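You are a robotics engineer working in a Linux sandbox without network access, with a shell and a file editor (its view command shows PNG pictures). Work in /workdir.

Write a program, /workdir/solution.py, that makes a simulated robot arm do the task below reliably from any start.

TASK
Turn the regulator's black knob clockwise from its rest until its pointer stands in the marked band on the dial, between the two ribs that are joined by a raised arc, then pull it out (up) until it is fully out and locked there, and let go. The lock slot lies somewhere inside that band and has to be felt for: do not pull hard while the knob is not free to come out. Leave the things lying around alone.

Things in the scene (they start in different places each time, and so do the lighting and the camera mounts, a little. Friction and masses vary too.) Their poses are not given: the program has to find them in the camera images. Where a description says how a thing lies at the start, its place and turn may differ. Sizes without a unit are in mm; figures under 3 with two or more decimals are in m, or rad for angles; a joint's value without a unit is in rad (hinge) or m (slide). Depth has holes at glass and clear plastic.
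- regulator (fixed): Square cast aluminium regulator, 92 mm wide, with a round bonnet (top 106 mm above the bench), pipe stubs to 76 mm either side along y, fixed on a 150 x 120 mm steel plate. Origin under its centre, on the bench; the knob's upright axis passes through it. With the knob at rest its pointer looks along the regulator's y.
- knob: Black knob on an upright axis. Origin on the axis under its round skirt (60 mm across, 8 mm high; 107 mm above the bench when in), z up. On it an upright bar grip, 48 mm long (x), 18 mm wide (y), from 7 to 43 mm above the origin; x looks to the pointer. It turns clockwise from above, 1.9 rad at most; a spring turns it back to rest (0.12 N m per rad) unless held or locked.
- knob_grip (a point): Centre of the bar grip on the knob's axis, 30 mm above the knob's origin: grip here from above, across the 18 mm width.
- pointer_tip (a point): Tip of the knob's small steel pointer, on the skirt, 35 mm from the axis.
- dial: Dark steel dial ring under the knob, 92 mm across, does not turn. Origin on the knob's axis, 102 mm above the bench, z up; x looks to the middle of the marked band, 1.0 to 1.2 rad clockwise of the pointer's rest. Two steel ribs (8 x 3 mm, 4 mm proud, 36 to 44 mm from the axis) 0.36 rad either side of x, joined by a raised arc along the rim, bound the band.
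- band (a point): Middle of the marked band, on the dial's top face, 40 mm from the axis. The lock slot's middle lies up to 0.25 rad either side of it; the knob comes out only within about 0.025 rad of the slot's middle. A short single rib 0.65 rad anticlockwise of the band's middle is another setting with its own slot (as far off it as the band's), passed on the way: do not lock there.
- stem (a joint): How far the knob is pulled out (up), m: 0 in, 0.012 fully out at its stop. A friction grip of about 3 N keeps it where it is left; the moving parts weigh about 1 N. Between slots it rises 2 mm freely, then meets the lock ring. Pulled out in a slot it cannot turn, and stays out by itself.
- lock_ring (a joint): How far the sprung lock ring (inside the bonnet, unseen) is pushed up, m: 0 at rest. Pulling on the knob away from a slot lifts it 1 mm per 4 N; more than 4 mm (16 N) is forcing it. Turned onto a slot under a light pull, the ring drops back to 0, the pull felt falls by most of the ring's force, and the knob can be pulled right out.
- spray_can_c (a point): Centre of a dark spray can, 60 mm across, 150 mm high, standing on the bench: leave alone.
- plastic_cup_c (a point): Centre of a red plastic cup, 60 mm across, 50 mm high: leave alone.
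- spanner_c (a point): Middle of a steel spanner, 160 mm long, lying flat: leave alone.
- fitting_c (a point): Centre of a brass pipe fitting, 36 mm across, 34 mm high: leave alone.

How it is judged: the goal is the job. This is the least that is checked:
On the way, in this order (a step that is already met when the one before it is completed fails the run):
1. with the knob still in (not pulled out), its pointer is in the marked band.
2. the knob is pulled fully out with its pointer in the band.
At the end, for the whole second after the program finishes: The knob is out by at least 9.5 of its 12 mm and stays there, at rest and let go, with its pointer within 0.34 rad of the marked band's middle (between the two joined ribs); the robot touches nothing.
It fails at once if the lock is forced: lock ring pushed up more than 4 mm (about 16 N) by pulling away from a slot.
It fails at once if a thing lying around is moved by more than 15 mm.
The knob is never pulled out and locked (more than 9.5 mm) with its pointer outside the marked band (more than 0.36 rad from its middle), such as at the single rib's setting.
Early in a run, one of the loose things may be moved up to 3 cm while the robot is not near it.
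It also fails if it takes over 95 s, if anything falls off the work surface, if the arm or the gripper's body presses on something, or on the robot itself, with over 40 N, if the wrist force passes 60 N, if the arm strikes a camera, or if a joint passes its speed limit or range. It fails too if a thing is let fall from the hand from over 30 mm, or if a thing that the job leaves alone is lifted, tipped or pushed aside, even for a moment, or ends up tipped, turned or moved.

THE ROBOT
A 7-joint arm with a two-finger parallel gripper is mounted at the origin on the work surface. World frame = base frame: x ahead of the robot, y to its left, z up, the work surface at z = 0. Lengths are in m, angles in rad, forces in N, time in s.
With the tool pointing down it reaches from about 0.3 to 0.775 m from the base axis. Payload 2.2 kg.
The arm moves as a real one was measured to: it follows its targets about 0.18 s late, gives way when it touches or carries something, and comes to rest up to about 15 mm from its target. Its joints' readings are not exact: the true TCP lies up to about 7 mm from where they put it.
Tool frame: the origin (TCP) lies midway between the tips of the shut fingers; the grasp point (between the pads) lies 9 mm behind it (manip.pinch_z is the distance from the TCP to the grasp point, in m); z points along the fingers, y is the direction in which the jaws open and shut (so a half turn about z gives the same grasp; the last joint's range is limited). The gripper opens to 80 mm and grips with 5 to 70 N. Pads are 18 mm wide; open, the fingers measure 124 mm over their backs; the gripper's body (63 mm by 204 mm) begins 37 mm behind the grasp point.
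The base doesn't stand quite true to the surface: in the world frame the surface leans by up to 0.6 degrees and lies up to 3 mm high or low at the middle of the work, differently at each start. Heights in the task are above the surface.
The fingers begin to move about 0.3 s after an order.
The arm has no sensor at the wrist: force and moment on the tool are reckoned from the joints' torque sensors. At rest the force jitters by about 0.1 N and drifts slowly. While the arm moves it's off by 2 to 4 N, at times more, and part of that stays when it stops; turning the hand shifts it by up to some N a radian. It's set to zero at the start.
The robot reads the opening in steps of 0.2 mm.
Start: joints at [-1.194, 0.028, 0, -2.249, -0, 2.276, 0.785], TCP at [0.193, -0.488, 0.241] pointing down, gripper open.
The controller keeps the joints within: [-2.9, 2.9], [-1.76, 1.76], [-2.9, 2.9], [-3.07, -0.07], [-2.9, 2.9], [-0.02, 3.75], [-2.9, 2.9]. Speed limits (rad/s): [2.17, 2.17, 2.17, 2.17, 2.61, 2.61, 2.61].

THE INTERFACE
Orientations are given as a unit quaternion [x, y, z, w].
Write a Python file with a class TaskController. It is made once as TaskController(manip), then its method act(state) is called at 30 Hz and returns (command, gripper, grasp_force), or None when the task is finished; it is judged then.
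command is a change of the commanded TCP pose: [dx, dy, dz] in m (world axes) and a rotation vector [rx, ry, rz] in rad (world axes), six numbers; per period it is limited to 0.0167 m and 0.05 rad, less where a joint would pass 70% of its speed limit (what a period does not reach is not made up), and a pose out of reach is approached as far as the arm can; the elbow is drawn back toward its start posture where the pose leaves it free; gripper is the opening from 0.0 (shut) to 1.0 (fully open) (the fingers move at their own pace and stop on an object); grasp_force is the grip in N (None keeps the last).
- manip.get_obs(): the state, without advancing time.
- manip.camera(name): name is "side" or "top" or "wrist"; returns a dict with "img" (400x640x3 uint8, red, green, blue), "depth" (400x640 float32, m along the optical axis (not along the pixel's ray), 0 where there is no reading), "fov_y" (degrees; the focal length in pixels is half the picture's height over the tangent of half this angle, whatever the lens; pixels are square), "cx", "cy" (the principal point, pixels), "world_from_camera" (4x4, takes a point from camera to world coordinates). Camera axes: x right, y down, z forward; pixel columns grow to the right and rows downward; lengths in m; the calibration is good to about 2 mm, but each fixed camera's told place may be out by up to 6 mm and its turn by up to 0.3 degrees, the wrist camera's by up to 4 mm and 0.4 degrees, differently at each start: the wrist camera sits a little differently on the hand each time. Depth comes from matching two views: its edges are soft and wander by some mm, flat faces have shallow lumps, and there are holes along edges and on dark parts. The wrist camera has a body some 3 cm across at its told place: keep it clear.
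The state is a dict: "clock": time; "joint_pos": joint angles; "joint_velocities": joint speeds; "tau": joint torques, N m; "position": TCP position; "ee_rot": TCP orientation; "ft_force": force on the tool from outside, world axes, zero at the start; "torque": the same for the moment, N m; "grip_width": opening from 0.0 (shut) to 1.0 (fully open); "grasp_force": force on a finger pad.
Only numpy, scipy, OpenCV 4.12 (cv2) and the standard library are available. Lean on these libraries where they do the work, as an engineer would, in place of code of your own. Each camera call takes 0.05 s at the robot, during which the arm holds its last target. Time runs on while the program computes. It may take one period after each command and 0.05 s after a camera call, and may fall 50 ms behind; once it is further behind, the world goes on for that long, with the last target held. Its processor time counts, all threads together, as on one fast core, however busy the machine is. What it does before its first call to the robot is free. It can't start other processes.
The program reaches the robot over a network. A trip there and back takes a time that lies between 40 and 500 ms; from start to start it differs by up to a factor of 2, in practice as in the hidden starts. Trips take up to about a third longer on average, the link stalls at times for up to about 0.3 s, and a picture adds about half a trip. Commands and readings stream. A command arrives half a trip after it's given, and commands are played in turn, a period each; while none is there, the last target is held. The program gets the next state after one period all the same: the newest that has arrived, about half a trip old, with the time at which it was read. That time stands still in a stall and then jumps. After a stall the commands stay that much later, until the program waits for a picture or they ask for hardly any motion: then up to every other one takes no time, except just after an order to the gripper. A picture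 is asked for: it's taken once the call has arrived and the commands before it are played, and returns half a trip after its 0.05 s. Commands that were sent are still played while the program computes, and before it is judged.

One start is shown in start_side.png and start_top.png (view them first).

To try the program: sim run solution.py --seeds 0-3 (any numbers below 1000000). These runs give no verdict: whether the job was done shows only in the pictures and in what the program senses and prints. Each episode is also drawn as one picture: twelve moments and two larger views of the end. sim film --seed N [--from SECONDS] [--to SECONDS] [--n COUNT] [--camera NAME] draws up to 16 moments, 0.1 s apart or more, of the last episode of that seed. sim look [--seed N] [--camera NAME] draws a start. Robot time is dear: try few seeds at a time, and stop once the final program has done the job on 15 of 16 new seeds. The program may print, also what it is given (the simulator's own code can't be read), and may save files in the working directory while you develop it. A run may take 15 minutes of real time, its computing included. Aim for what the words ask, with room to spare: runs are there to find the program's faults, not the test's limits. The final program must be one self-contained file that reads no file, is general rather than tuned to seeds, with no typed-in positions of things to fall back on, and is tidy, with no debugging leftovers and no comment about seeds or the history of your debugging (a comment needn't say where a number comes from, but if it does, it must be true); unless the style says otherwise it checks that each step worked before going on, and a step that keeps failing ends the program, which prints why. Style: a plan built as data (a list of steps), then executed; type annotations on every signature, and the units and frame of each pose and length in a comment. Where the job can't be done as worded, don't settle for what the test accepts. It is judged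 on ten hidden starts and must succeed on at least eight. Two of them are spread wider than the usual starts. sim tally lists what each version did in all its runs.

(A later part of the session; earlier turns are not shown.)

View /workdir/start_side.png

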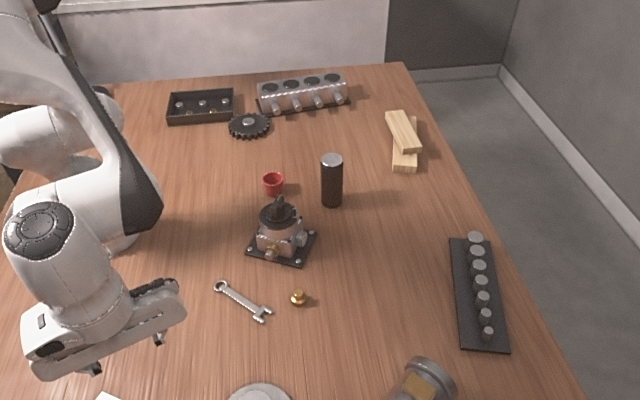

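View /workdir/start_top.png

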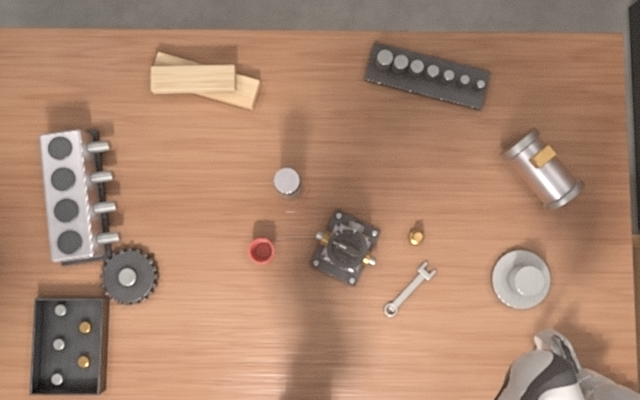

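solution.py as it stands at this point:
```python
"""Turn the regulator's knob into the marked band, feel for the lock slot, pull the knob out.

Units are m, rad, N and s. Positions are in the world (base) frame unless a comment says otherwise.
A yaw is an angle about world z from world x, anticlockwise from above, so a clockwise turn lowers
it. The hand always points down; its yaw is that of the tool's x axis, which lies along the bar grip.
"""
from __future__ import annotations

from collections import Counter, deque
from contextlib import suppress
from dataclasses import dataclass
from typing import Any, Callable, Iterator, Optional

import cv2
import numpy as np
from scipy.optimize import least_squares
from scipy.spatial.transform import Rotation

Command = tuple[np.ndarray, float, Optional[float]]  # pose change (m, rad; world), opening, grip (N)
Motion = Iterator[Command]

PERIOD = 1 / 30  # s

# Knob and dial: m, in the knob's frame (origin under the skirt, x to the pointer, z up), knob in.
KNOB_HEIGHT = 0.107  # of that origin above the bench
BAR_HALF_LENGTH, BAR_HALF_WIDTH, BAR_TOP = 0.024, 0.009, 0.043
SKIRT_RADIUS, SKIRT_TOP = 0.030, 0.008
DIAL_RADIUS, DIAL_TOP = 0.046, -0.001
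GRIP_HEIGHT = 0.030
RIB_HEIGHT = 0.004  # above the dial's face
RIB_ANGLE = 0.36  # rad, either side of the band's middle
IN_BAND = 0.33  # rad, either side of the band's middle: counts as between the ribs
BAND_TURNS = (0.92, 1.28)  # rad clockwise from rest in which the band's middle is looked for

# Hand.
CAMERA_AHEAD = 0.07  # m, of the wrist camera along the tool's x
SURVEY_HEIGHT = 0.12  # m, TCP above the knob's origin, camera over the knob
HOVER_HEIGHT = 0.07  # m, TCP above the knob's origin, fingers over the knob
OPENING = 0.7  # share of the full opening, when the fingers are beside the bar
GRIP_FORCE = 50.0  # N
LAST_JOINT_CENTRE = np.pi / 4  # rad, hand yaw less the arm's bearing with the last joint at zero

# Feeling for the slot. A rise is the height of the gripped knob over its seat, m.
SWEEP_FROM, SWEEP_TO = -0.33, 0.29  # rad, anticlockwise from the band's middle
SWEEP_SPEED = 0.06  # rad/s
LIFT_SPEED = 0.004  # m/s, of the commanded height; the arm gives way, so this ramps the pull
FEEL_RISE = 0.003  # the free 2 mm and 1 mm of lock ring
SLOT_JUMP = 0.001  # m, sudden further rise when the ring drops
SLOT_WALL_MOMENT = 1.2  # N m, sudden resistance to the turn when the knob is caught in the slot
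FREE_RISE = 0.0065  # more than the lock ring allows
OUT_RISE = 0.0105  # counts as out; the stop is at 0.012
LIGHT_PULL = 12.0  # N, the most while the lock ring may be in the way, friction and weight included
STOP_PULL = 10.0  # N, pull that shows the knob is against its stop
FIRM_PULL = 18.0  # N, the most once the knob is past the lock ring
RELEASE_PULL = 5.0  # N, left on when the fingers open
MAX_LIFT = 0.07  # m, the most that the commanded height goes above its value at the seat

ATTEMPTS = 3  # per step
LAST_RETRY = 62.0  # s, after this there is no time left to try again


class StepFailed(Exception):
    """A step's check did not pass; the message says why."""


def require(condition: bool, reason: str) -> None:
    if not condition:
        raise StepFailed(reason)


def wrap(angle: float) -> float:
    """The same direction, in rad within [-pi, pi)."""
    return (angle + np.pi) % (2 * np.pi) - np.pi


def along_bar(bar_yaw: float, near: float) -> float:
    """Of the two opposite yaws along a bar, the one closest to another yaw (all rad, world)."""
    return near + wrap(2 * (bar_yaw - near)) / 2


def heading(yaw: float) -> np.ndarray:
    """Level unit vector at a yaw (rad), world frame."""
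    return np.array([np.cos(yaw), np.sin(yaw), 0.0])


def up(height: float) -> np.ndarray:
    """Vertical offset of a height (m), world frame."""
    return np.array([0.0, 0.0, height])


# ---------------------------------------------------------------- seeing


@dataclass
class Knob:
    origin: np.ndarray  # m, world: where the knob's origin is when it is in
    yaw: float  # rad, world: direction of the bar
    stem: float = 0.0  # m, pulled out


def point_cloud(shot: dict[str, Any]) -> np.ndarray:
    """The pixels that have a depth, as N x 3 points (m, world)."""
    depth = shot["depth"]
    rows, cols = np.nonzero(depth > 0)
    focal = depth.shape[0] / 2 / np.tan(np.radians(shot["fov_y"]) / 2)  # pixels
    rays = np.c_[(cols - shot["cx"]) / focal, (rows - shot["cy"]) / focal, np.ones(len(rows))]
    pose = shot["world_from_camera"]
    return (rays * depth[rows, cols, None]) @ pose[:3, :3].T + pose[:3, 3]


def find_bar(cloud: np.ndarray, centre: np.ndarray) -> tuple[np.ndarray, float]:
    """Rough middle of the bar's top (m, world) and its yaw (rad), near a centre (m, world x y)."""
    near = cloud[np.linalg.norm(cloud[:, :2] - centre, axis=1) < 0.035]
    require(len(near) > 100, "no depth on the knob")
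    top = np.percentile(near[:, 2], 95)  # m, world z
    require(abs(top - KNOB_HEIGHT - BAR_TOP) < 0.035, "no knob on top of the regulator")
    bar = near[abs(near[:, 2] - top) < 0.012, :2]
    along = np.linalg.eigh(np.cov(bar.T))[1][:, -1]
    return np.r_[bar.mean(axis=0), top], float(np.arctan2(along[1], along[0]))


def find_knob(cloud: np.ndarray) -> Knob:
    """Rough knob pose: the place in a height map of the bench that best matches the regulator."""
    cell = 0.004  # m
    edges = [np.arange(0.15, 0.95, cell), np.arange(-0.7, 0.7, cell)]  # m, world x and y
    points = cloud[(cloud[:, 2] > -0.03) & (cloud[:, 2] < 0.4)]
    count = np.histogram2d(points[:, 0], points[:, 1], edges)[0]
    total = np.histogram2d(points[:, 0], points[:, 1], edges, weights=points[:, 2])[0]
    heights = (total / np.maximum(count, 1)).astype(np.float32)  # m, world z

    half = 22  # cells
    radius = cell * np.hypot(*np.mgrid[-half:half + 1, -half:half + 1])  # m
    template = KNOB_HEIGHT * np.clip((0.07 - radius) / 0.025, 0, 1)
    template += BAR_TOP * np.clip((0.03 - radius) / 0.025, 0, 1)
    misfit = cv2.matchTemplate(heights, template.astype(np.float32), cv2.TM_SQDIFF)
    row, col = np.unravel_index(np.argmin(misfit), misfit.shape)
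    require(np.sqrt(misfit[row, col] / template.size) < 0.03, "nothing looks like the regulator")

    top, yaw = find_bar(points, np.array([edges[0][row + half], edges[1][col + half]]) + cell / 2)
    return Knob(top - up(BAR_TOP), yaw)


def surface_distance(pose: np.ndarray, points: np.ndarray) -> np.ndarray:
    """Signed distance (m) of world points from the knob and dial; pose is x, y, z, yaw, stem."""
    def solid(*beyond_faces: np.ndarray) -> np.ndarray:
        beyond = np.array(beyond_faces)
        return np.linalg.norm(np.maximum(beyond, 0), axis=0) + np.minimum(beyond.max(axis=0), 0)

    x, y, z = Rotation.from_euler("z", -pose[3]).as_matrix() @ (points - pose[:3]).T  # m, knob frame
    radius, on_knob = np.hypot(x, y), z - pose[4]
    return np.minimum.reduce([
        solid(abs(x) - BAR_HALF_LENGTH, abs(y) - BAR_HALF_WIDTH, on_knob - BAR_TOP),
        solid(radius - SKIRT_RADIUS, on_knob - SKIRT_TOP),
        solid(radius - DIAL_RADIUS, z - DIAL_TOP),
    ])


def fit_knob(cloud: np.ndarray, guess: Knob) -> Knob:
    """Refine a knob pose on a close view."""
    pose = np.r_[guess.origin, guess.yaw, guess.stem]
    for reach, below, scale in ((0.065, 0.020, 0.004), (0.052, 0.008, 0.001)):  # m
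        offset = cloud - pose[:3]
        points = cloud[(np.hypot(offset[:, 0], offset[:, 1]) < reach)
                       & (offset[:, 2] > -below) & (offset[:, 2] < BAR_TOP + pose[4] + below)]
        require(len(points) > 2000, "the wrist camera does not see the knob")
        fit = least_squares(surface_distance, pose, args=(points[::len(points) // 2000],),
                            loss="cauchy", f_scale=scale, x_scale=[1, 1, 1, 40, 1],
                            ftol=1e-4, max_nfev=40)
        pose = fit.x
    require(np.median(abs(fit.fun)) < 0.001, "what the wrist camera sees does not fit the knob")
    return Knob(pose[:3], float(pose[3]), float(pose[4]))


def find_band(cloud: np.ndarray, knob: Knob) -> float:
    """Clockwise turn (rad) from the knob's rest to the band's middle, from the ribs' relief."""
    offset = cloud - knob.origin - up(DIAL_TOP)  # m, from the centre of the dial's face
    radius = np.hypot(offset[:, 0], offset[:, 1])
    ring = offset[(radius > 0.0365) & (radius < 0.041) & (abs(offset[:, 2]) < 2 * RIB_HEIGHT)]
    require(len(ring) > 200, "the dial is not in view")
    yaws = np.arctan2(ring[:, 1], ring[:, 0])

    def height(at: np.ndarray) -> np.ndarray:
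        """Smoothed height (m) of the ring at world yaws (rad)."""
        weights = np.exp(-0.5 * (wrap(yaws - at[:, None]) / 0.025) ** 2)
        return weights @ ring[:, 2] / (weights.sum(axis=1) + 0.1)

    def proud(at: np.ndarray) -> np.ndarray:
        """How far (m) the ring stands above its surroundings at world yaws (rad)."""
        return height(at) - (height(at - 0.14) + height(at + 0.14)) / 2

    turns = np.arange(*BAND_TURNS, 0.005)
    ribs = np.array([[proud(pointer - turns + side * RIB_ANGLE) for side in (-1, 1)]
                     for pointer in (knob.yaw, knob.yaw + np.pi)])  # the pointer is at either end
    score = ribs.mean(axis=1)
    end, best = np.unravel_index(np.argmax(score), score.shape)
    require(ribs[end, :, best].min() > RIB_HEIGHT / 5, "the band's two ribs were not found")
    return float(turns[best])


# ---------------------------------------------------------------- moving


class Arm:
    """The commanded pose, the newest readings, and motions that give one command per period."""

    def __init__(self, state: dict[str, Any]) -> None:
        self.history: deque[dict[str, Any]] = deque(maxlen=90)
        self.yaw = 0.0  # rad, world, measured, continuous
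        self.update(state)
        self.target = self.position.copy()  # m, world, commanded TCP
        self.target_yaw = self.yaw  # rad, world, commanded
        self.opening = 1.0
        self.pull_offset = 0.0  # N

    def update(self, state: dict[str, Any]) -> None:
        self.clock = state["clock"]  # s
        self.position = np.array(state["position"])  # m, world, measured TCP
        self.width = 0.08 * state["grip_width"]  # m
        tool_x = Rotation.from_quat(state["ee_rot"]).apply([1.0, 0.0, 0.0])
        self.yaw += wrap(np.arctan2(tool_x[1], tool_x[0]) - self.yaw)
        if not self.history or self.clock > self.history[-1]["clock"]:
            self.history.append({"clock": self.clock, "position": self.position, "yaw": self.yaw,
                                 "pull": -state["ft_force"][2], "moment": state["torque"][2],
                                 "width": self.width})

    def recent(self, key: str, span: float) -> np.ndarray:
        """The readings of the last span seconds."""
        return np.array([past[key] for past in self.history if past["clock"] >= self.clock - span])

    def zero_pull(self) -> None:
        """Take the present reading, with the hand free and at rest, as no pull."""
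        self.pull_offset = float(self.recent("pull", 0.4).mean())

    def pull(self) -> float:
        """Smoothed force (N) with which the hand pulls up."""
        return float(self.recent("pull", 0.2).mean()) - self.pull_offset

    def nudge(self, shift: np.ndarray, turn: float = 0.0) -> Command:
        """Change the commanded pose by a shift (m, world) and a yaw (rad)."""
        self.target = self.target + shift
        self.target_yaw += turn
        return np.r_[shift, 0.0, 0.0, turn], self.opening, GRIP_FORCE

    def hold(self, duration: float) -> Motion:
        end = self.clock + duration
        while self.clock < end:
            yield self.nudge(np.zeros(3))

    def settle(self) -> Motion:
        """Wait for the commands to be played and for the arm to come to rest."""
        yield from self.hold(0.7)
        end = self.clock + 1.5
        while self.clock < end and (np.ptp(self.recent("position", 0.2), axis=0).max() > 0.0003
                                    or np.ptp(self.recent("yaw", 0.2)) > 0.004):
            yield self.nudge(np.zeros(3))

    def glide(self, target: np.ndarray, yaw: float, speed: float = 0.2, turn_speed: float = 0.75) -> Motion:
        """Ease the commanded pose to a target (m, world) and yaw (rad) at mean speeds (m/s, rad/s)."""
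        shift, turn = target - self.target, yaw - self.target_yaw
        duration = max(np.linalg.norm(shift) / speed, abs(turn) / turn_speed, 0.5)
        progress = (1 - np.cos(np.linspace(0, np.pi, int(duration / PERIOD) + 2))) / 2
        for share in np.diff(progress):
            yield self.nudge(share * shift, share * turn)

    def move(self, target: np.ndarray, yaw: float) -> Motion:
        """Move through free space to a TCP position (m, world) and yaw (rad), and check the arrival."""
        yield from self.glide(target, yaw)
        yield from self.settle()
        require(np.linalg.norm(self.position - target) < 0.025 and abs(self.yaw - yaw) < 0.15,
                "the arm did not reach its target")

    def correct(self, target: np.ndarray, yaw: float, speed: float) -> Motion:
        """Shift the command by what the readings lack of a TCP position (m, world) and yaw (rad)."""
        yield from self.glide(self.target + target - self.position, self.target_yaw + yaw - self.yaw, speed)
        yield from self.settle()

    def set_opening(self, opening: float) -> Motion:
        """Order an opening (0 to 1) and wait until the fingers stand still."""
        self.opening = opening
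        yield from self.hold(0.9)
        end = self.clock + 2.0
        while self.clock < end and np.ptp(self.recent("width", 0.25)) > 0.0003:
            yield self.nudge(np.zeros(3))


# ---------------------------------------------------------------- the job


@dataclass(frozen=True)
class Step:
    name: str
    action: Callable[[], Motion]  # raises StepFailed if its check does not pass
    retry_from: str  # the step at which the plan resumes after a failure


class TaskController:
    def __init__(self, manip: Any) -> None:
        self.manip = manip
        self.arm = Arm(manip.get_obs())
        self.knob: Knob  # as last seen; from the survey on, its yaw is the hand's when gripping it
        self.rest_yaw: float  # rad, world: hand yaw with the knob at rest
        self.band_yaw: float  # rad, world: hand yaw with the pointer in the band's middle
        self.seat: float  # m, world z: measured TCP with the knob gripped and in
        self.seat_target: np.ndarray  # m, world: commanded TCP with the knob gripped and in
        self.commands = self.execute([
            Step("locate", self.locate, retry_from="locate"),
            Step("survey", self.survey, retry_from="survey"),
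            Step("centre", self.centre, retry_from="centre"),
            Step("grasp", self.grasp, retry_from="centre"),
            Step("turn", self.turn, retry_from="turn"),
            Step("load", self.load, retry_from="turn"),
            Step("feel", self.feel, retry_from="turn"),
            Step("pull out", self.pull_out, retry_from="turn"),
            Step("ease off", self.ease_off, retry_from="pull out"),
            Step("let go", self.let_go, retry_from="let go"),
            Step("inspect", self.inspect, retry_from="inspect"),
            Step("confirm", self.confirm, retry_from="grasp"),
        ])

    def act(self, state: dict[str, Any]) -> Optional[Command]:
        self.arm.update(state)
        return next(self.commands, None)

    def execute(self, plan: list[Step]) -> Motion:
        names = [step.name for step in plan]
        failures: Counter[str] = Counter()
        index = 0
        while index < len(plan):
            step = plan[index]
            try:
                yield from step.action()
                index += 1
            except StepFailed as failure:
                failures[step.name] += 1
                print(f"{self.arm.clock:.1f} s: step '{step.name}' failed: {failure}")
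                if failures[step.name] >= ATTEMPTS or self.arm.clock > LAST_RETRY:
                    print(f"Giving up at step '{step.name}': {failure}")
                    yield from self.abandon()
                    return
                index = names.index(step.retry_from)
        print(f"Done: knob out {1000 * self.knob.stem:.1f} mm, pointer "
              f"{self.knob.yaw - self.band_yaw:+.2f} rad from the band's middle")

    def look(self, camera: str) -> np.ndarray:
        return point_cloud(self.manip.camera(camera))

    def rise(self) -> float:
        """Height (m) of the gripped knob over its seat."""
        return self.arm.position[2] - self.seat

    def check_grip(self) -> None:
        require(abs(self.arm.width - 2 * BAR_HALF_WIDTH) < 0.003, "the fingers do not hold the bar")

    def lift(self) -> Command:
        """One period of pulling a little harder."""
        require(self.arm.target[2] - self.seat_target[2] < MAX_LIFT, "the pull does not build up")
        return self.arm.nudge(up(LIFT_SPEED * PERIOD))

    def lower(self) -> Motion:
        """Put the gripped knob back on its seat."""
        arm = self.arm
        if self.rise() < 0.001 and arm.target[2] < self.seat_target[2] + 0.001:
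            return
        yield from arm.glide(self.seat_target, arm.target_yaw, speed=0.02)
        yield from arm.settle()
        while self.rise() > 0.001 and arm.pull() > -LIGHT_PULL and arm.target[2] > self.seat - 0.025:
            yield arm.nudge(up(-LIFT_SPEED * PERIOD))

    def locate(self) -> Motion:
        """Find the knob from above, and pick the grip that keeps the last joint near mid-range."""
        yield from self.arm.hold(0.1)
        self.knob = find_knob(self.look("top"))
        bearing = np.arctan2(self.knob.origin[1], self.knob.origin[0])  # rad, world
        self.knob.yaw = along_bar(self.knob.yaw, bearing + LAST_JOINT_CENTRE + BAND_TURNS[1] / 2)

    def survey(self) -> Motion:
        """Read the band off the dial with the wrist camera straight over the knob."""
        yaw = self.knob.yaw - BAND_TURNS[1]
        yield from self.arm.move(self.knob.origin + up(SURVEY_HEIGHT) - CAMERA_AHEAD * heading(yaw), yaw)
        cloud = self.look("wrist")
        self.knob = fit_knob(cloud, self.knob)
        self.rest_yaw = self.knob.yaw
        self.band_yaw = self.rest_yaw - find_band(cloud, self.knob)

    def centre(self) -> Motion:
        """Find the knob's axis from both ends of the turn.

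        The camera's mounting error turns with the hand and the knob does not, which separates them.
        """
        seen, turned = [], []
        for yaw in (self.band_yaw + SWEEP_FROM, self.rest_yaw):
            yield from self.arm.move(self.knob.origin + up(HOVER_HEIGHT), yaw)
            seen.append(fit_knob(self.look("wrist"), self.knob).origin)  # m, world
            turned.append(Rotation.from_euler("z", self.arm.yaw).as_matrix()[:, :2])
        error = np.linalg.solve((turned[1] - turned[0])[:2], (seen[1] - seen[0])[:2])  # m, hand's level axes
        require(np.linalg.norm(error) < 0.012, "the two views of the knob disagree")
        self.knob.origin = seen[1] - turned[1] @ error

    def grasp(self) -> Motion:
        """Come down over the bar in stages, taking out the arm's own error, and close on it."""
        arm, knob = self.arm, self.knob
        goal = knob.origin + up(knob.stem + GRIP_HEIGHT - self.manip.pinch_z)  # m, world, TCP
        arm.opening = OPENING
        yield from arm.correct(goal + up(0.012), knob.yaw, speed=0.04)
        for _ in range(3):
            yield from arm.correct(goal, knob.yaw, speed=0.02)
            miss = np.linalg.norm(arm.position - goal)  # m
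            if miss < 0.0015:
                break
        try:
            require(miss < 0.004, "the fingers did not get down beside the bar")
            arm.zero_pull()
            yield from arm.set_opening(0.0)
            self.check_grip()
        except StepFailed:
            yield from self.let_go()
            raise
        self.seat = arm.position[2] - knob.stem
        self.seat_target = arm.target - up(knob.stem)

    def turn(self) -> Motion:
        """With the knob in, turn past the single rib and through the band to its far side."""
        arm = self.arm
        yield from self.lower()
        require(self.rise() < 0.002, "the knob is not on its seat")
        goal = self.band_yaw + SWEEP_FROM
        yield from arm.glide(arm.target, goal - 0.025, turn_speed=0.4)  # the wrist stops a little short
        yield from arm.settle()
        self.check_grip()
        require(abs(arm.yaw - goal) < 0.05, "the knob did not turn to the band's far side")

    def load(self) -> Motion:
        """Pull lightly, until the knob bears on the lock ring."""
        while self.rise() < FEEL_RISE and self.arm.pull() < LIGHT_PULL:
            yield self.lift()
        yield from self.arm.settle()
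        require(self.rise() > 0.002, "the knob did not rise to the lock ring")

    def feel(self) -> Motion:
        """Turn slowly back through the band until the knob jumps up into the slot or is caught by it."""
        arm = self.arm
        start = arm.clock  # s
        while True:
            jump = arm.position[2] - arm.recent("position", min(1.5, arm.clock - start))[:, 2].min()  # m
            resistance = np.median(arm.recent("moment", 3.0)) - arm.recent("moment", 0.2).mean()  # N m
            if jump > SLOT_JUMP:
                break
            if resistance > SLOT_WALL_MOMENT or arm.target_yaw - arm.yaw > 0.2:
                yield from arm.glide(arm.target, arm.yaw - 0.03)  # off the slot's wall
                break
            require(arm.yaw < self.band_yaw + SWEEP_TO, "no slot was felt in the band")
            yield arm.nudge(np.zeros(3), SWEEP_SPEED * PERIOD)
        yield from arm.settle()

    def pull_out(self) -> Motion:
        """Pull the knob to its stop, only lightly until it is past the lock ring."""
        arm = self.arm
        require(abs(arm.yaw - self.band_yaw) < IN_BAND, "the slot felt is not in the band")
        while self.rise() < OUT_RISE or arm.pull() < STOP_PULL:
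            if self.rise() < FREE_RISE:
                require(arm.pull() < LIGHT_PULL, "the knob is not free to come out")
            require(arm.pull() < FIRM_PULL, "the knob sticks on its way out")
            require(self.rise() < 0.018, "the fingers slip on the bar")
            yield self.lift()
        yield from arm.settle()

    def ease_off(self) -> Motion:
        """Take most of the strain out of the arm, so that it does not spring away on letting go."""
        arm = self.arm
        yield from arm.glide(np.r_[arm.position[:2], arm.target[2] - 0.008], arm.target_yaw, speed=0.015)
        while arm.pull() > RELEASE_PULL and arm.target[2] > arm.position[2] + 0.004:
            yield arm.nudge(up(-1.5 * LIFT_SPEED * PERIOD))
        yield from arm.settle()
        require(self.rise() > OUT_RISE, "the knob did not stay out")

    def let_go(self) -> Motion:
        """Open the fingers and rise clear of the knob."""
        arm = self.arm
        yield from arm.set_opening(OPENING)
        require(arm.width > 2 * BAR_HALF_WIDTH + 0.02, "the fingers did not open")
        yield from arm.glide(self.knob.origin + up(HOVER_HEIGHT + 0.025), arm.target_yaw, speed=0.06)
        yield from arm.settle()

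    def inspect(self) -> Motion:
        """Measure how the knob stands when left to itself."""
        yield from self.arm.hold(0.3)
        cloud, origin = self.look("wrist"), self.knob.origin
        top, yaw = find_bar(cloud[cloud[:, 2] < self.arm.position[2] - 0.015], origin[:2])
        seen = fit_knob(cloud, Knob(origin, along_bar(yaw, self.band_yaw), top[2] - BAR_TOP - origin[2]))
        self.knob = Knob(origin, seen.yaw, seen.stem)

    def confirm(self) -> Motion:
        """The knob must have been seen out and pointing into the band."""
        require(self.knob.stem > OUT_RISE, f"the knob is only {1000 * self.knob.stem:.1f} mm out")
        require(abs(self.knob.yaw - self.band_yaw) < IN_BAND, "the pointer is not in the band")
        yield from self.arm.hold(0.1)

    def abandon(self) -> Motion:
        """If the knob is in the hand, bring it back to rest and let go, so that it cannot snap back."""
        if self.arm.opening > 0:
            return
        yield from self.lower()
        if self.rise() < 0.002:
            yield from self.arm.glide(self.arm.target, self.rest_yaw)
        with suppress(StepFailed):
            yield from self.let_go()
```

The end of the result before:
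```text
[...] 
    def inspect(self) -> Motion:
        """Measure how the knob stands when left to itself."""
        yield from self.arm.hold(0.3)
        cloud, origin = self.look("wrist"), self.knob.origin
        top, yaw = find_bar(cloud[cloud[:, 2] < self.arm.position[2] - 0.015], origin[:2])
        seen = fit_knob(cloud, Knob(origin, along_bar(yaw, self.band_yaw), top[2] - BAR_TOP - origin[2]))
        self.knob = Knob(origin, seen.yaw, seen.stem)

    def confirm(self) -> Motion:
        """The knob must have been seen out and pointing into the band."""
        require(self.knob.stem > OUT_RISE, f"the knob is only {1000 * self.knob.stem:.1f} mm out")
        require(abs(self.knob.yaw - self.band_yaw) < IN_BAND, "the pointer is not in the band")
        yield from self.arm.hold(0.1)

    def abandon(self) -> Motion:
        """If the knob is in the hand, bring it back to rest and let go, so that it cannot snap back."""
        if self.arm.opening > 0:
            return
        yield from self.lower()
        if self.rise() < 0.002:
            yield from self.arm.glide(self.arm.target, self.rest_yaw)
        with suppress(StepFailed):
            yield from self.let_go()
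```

```bash
cd /workdir; python3 - <<'E'
s=open('solution.py').read()
s=s.replace("np.median(abs(fit.fun)) < 0.001,","np.median(abs(fit.fun)) < 0.0012,")
s=s.replace("for reach, below, scale in ((0.065, 0.020, 0.004), (0.052, 0.008, 0.001)):  # m","for reach, margin, scale in ((0.065, 0.020, 0.004), (0.052, 0.008, 0.001)):  # m").replace("> -below)","> -margin)").replace("+ below)","+ margin)")
s=s.replace("    pose = np.r_[guess.origin, guess.yaw, guess.stem]\n","    pose = np.r_[guess.origin, guess.yaw, guess.stem]  # m and rad, world\n").replace("offset = cloud - pose[:3]\n","offset = cloud - pose[:3]  # m, world axes\n")
s=s.replace('pose = shot["world_from_camera"]\n','pose = shot["world_from_camera"]  # m, camera frame to world\n')
s=s.replace("        yaw = self.knob.yaw - BAND_TURNS[1]\n","        yaw = self.knob.yaw - BAND_TURNS[1]  # rad, world\n").replace("goal = self.band_yaw + SWEEP_FROM\n","goal = self.band_yaw + SWEEP_FROM  # rad, world\n")
s=s.replace("# as last seen; from the survey on, its yaw is the hand's when gripping it","# as last seen; its yaw is the one at which the hand grips it")
s=s.replace('''    def hold(self, duration: float) -> Motion:
''','''    def hold(self, duration: float) -> Motion:
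        """Keep the commanded pose for a duration (s)."""
''')
open('solution.py','w').write(s)
E
sim run solution.py --seeds 100-103; sim run solution.py --seeds 104-107
```

```text
seed 100: ran (40.14 s)
  peaks (forces smoothed over 0.04 s; joint_speed as a share of its limit): {'wrist_N': 9.59, 'joint_speed': 0.43}
  printed:
    Done: knob out 11.5 mm, pointer -0.21 rad from the band's middle
seed 101: ran (47.94 s)
  peaks (forces smoothed over 0.04 s; joint_speed as a share of its limit): {'wrist_N': 11.47, 'joint_speed': 0.42}
  printed:
    Done: knob out 11.5 mm, pointer +0.08 rad from the band's middle
seed 102: ran (47.43 s)
  peaks (forces smoothed over 0.04 s; joint_speed as a share of its limit): {'wrist_N': 12.24, 'joint_speed': 0.43}
  printed:
    Done: knob out 11.7 mm, pointer +0.23 rad from the band's middle
seed 103: ran (47.88 s)
  peaks (forces smoothed over 0.04 s; joint_speed as a share of its limit): {'wrist_N': 13.84, 'joint_speed': 0.43}
  printed:
    Done: knob out 11.8 mm, pointer +0.24 rad from the band's middle
seed 100 drawn, picture: /workdir/pics/film_22_100.png
seed 101 drawn, picture: /workdir/pics/film_22_101.png
seed 102 drawn, picture: /workdir/pics/film_22_102.png
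seed 103 drawn, picture: /workdir/pics/film_22_103.png
4 run
seed 104: ran (46.19 s)
  peaks (forces smoothed over 0.04 s; joint_speed as a share of its limit): {'wrist_N': 9.68, 'joint_speed': 0.43}
  printed:
    Done: knob out 11.7 mm, pointer +0.16 rad from the band's middle
seed 105: ran (47.19 s)
  peaks (forces smoothed over 0.04 s; joint_speed as a share of its limit): {'wrist_N': 13.49, 'joint_speed': 0.43}
  printed:
    Done: knob out 11.9 mm, pointer -0.03 rad from the band's middle
seed 106: ran (48.13 s)
  peaks (forces smoothed over 0.04 s; joint_speed as a share of its limit): {'wrist_N': 12.51, 'joint_speed': 0.43}
  printed:
    Done: knob out 11.8 mm, pointer +0.13 rad from the band's middle
seed 107: ran (42.11 s)
  peaks (forces smoothed over 0.04 s; joint_speed as a share of its limit): {'wrist_N': 10.46, 'joint_speed': 0.43}
  printed:
    Done: knob out 11.7 mm, pointer -0.16 rad from the band's middle
seed 104 drawn, picture: /workdir/pics/film_26_104.png
seed 105 drawn, picture: /workdir/pics/film_26_105.png
seed 106 drawn, picture: /workdir/pics/film_26_106.png
seed 107 drawn, picture: /workdir/pics/film_26_107.png
4 run
```

```bash
cd /workdir; sim run solution.py --seeds 108-111 | grep -v drawn; sim run solution.py --seeds 112-115 | grep -v drawn; python3 - <<'E'
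import cv2,glob,numpy as np
T=[]
for s in range(100,116):
    im=cv2.imread(glob.glob(f'pics/film_*_{s}.png')[0]); t=im[675:1125,60:540].copy(); cv2.putText(t,str(s),(5,440),0,.8,(0,255,255),2); T.append(t)
cv2.imwrite('o.png',np.vstack([np.hstack(T[i:i+4]) for i in range(0,16,4)]))
T=[]
for s in range(100,116):
    im=cv2.imread(glob.glob(f'pics/film_*_{s}.png')[0]); T.append(np.hstack([im[0:225,60:300],im[450:675,960:1200]]))
cv2.imwrite('o2.png',np.vstack([np.hstack(T[i:i+4]) for i in range(0,16,4)]))
E
sim tally
```

View /workdir/o.png

View /workdir/o2.png

```text
seed 108: ran (42.52 s)
  peaks (forces smoothed over 0.04 s; joint_speed as a share of its limit): {'wrist_N': 11.31, 'joint_speed': 0.42}
  printed:
    Done: knob out 11.5 mm, pointer -0.03 rad from the band's middle
seed 109: ran (49.43 s)
  peaks (forces smoothed over 0.04 s; joint_speed as a share of its limit): {'wrist_N': 9.64, 'joint_speed': 0.42}
  printed:
    Done: knob out 11.6 mm, pointer +0.23 rad from the band's middle
seed 110: ran (44.35 s)
  peaks (forces smoothed over 0.04 s; joint_speed as a share of its limit): {'wrist_N': 11.08, 'joint_speed': 0.43}
  printed:
    4.4 s: step 'survey' failed: the band's two ribs were not found
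    Done: knob out 11.5 mm, pointer -0.10 rad from the band's middle
seed 111: ran (45.34 s)
  peaks (forces smoothed over 0.04 s; joint_speed as a share of its limit): {'wrist_N': 9.42, 'joint_speed': 0.43}
  printed:
    Done: knob out 11.8 mm, pointer +0.00 rad from the band's middle
4 run
seed 112: ran (48.22 s)
  peaks (forces smoothed over 0.04 s; joint_speed as a share of its limit): {'wrist_N': 15.75, 'joint_speed': 0.43}
  printed:
    Done: knob out 11.6 mm, pointer +0.12 rad from the band's middle
seed 113: ran (47.33 s)
  peaks (forces smoothed over 0.04 s; joint_speed as a share of its limit): {'wrist_N': 9.22, 'joint_speed': 0.42}
  printed:
    Done: knob out 11.9 mm, pointer +0.18 rad from the band's middle
seed 114: ran (40.36 s)
  peaks (forces smoothed over 0.04 s; joint_speed as a share of its limit): {'wrist_N': 13.47, 'joint_speed': 0.44}
  printed:
    Done: knob out 11.4 mm, pointer -0.14 rad from the band's middle
seed 115: ran (44.07 s)
  peaks (forces smoothed over 0.04 s; joint_speed as a share of its limit): {'wrist_N': 9.23, 'joint_speed': 0.42}
  printed:
    Done: knob out 11.7 mm, pointer +0.09 rad from the band's middle
4 run
version 1, cap.py: 4 runs, on seeds 0-3; peak wrist force 0 N, highest fall 0 mm, largest shift of a thing to be left alone 0 mm
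version 2, ex1.py: 3 runs, on seeds 0-2; peak wrist force 1 N, highest fall 0 mm, largest shift of a thing to be left alone 0 mm
version 3, dev.py: 3 runs, on seeds 0-2; peak wrist force 0 N, highest fall 0 mm, largest shift of a thing to be left alone 0 mm
version 4, dev.py: 3 runs, on seeds 0-2; peak wrist force 13 N, highest fall 0 mm, largest shift of a thing to be left alone 0 mm
version 5, dev.py: 3 runs, on seeds 1,3-4; peak wrist force 13 N, highest fall 0 mm, largest shift of a thing to be left alone 0 mm
version 6, dev.py: 1 runs, on seeds 3; peak wrist force 13 N, highest fall 0 mm, largest shift of a thing to be left alone 0 mm
version 7, dev.py: 1 runs, on seeds 5; peak wrist force 12 N, highest fall 0 mm, largest shift of a thing to be left alone 0 mm
version 8, solution.py as it stands: 16 runs, on seeds 100-115; peak wrist force 16 N, highest fall 0 mm, largest shift of a thing to be left alone 0 mm
```

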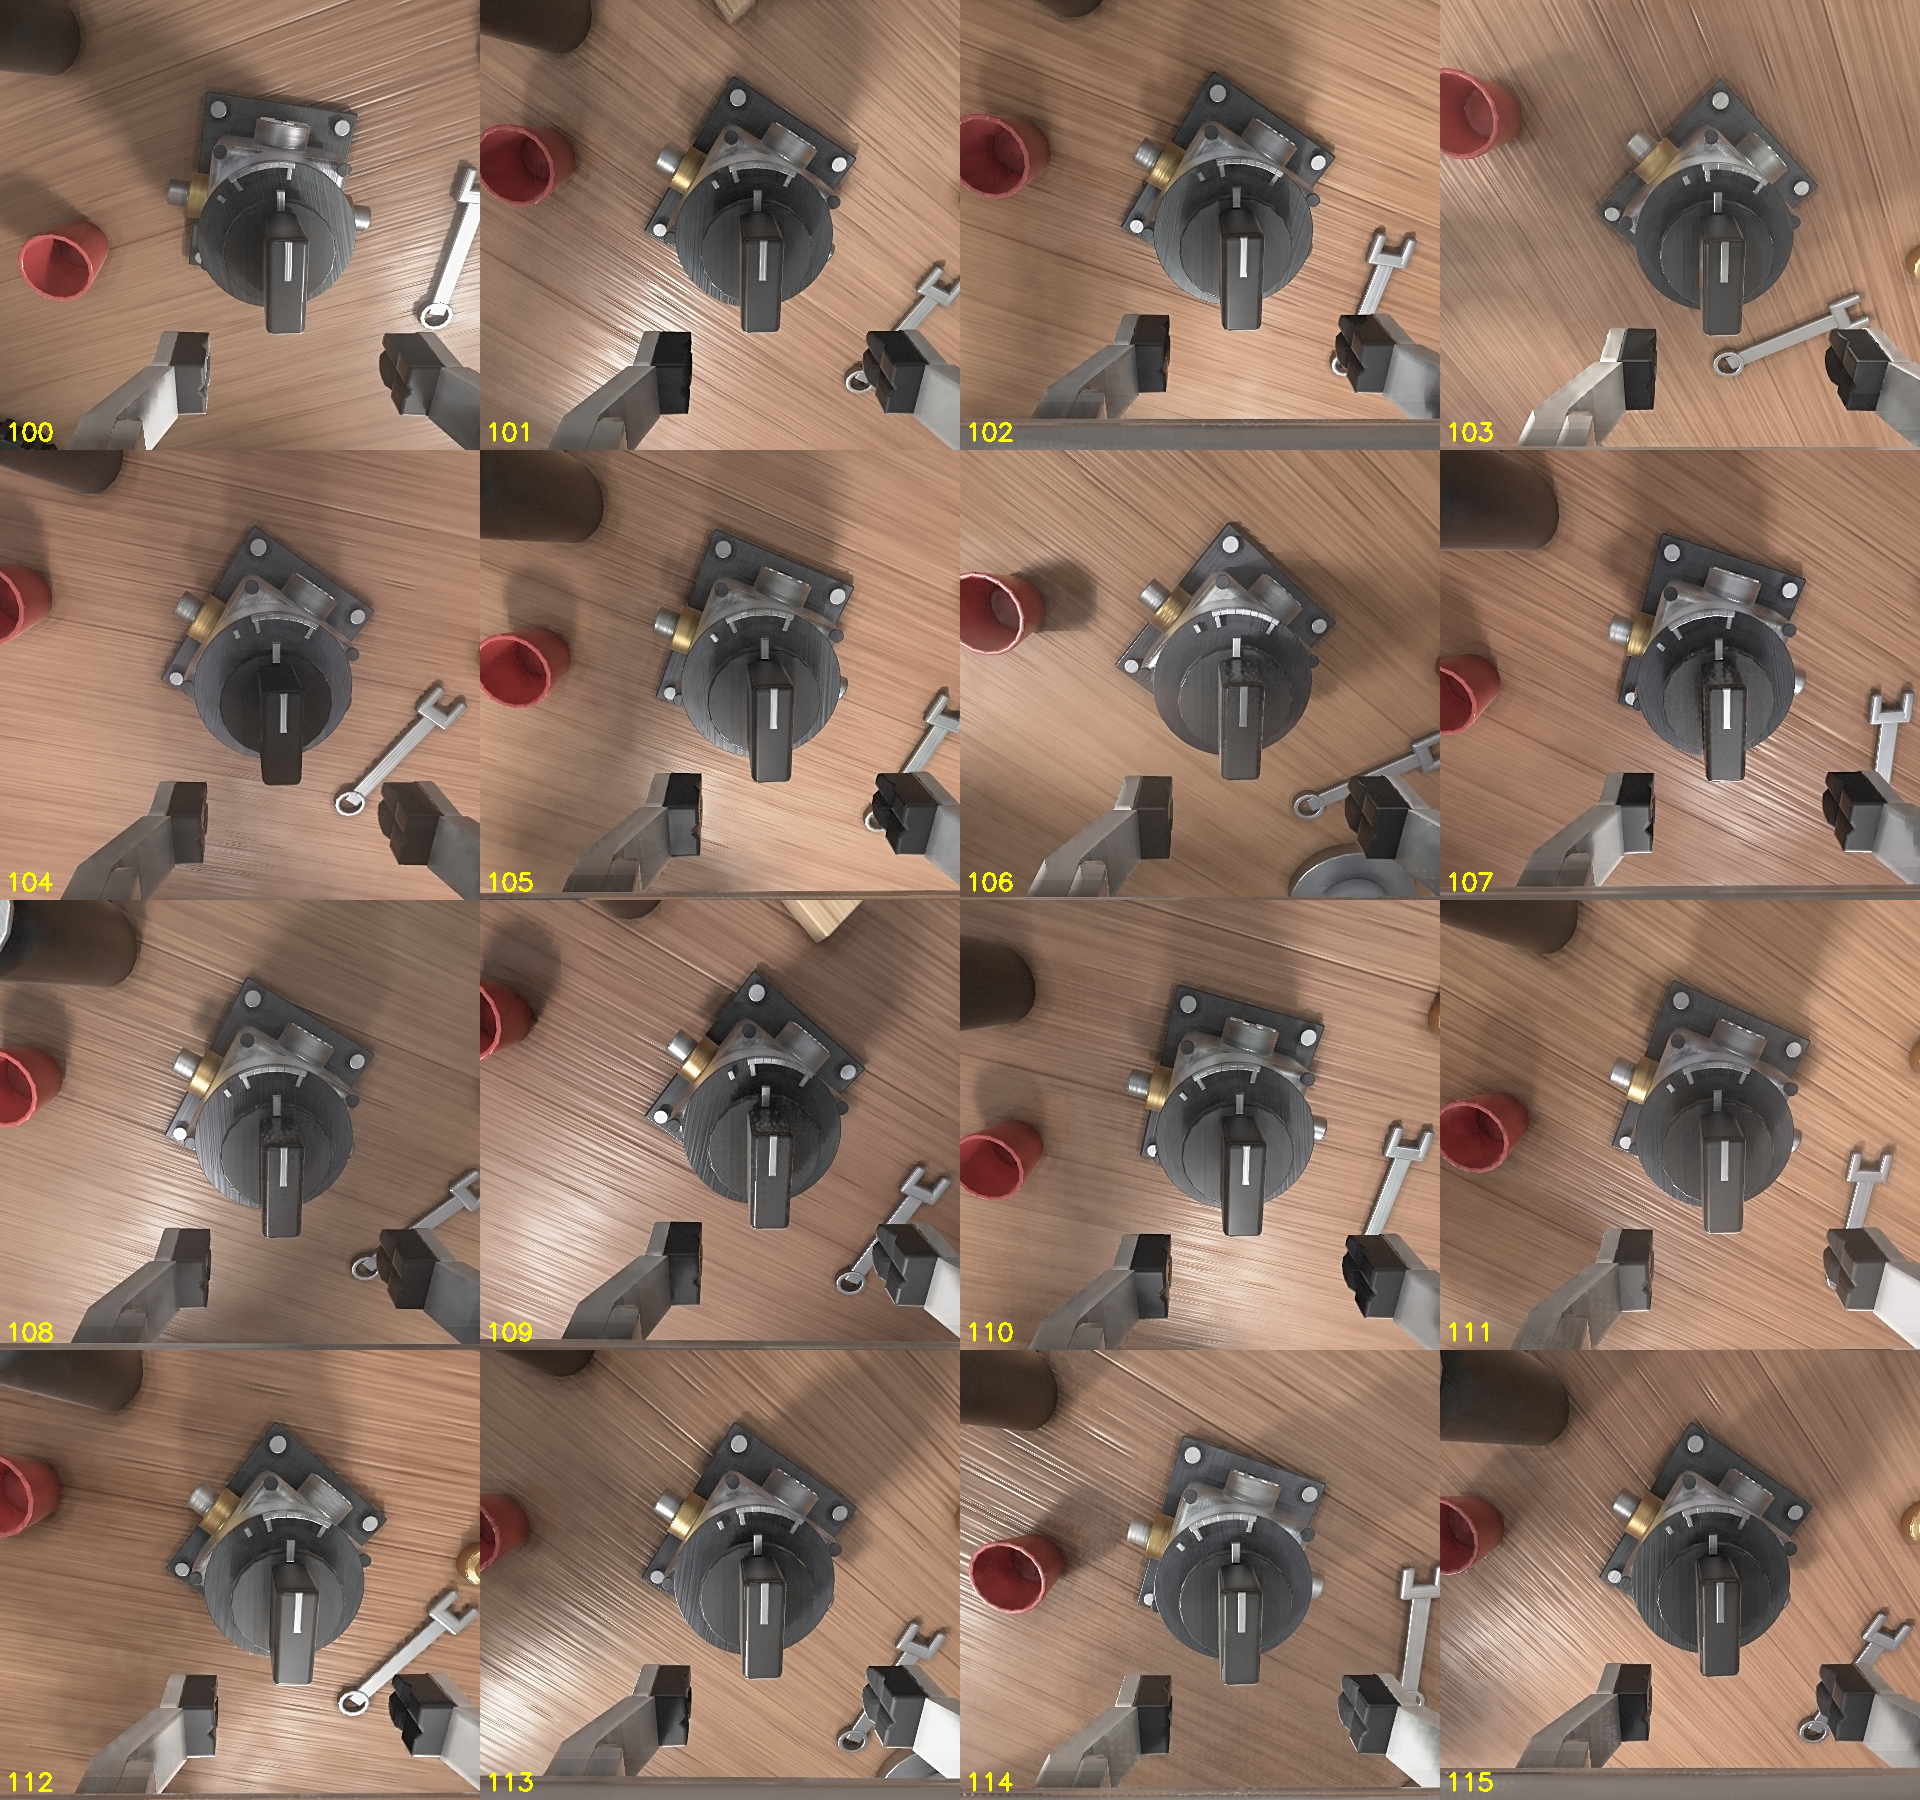

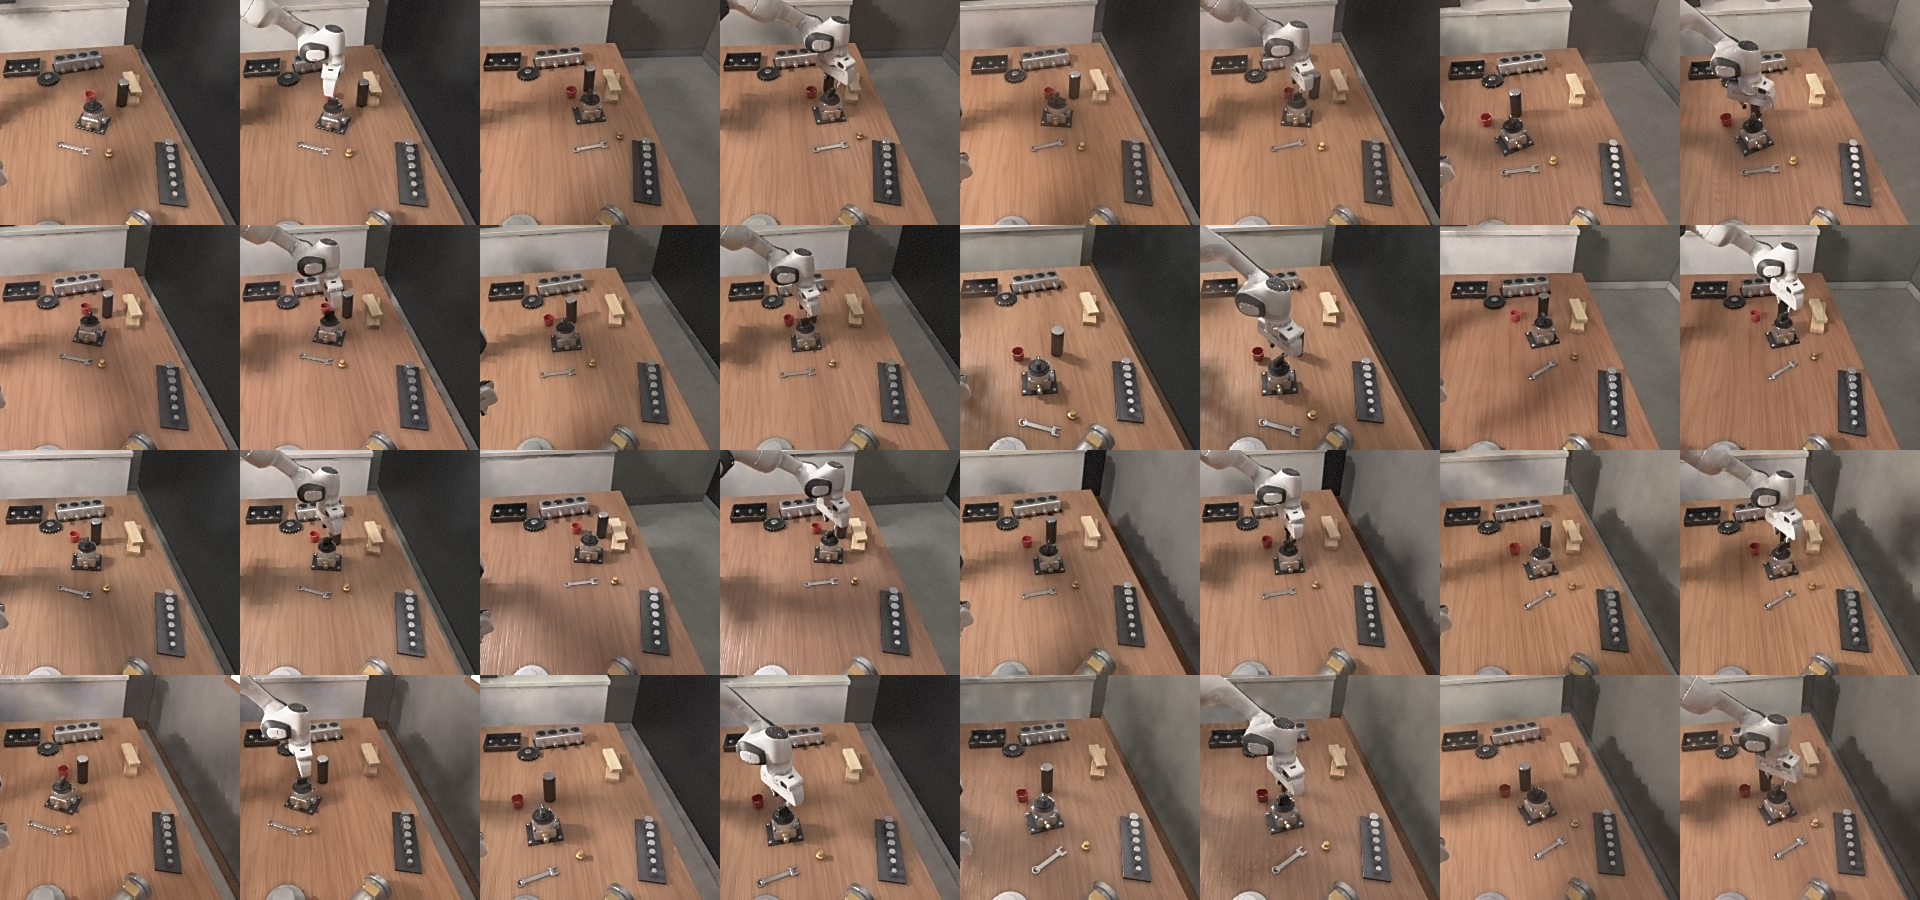

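```bash
cd /workdir; rm -rf d __pycache__ cap.py ex1.py dev.py tail.py inj*.py p.py pl.py v*.py t1.py t2.py sdbg.py o.png o2.png; ls; sim tally | tail -1
```

```text
pics
solution.py
start_side.png
start_top.png
version 8, solution.py as it stands: 16 runs, on seeds 100-115; peak wrist force 16 N, highest fall 0 mm, largest shift of a thing to be left alone 0 mm
```

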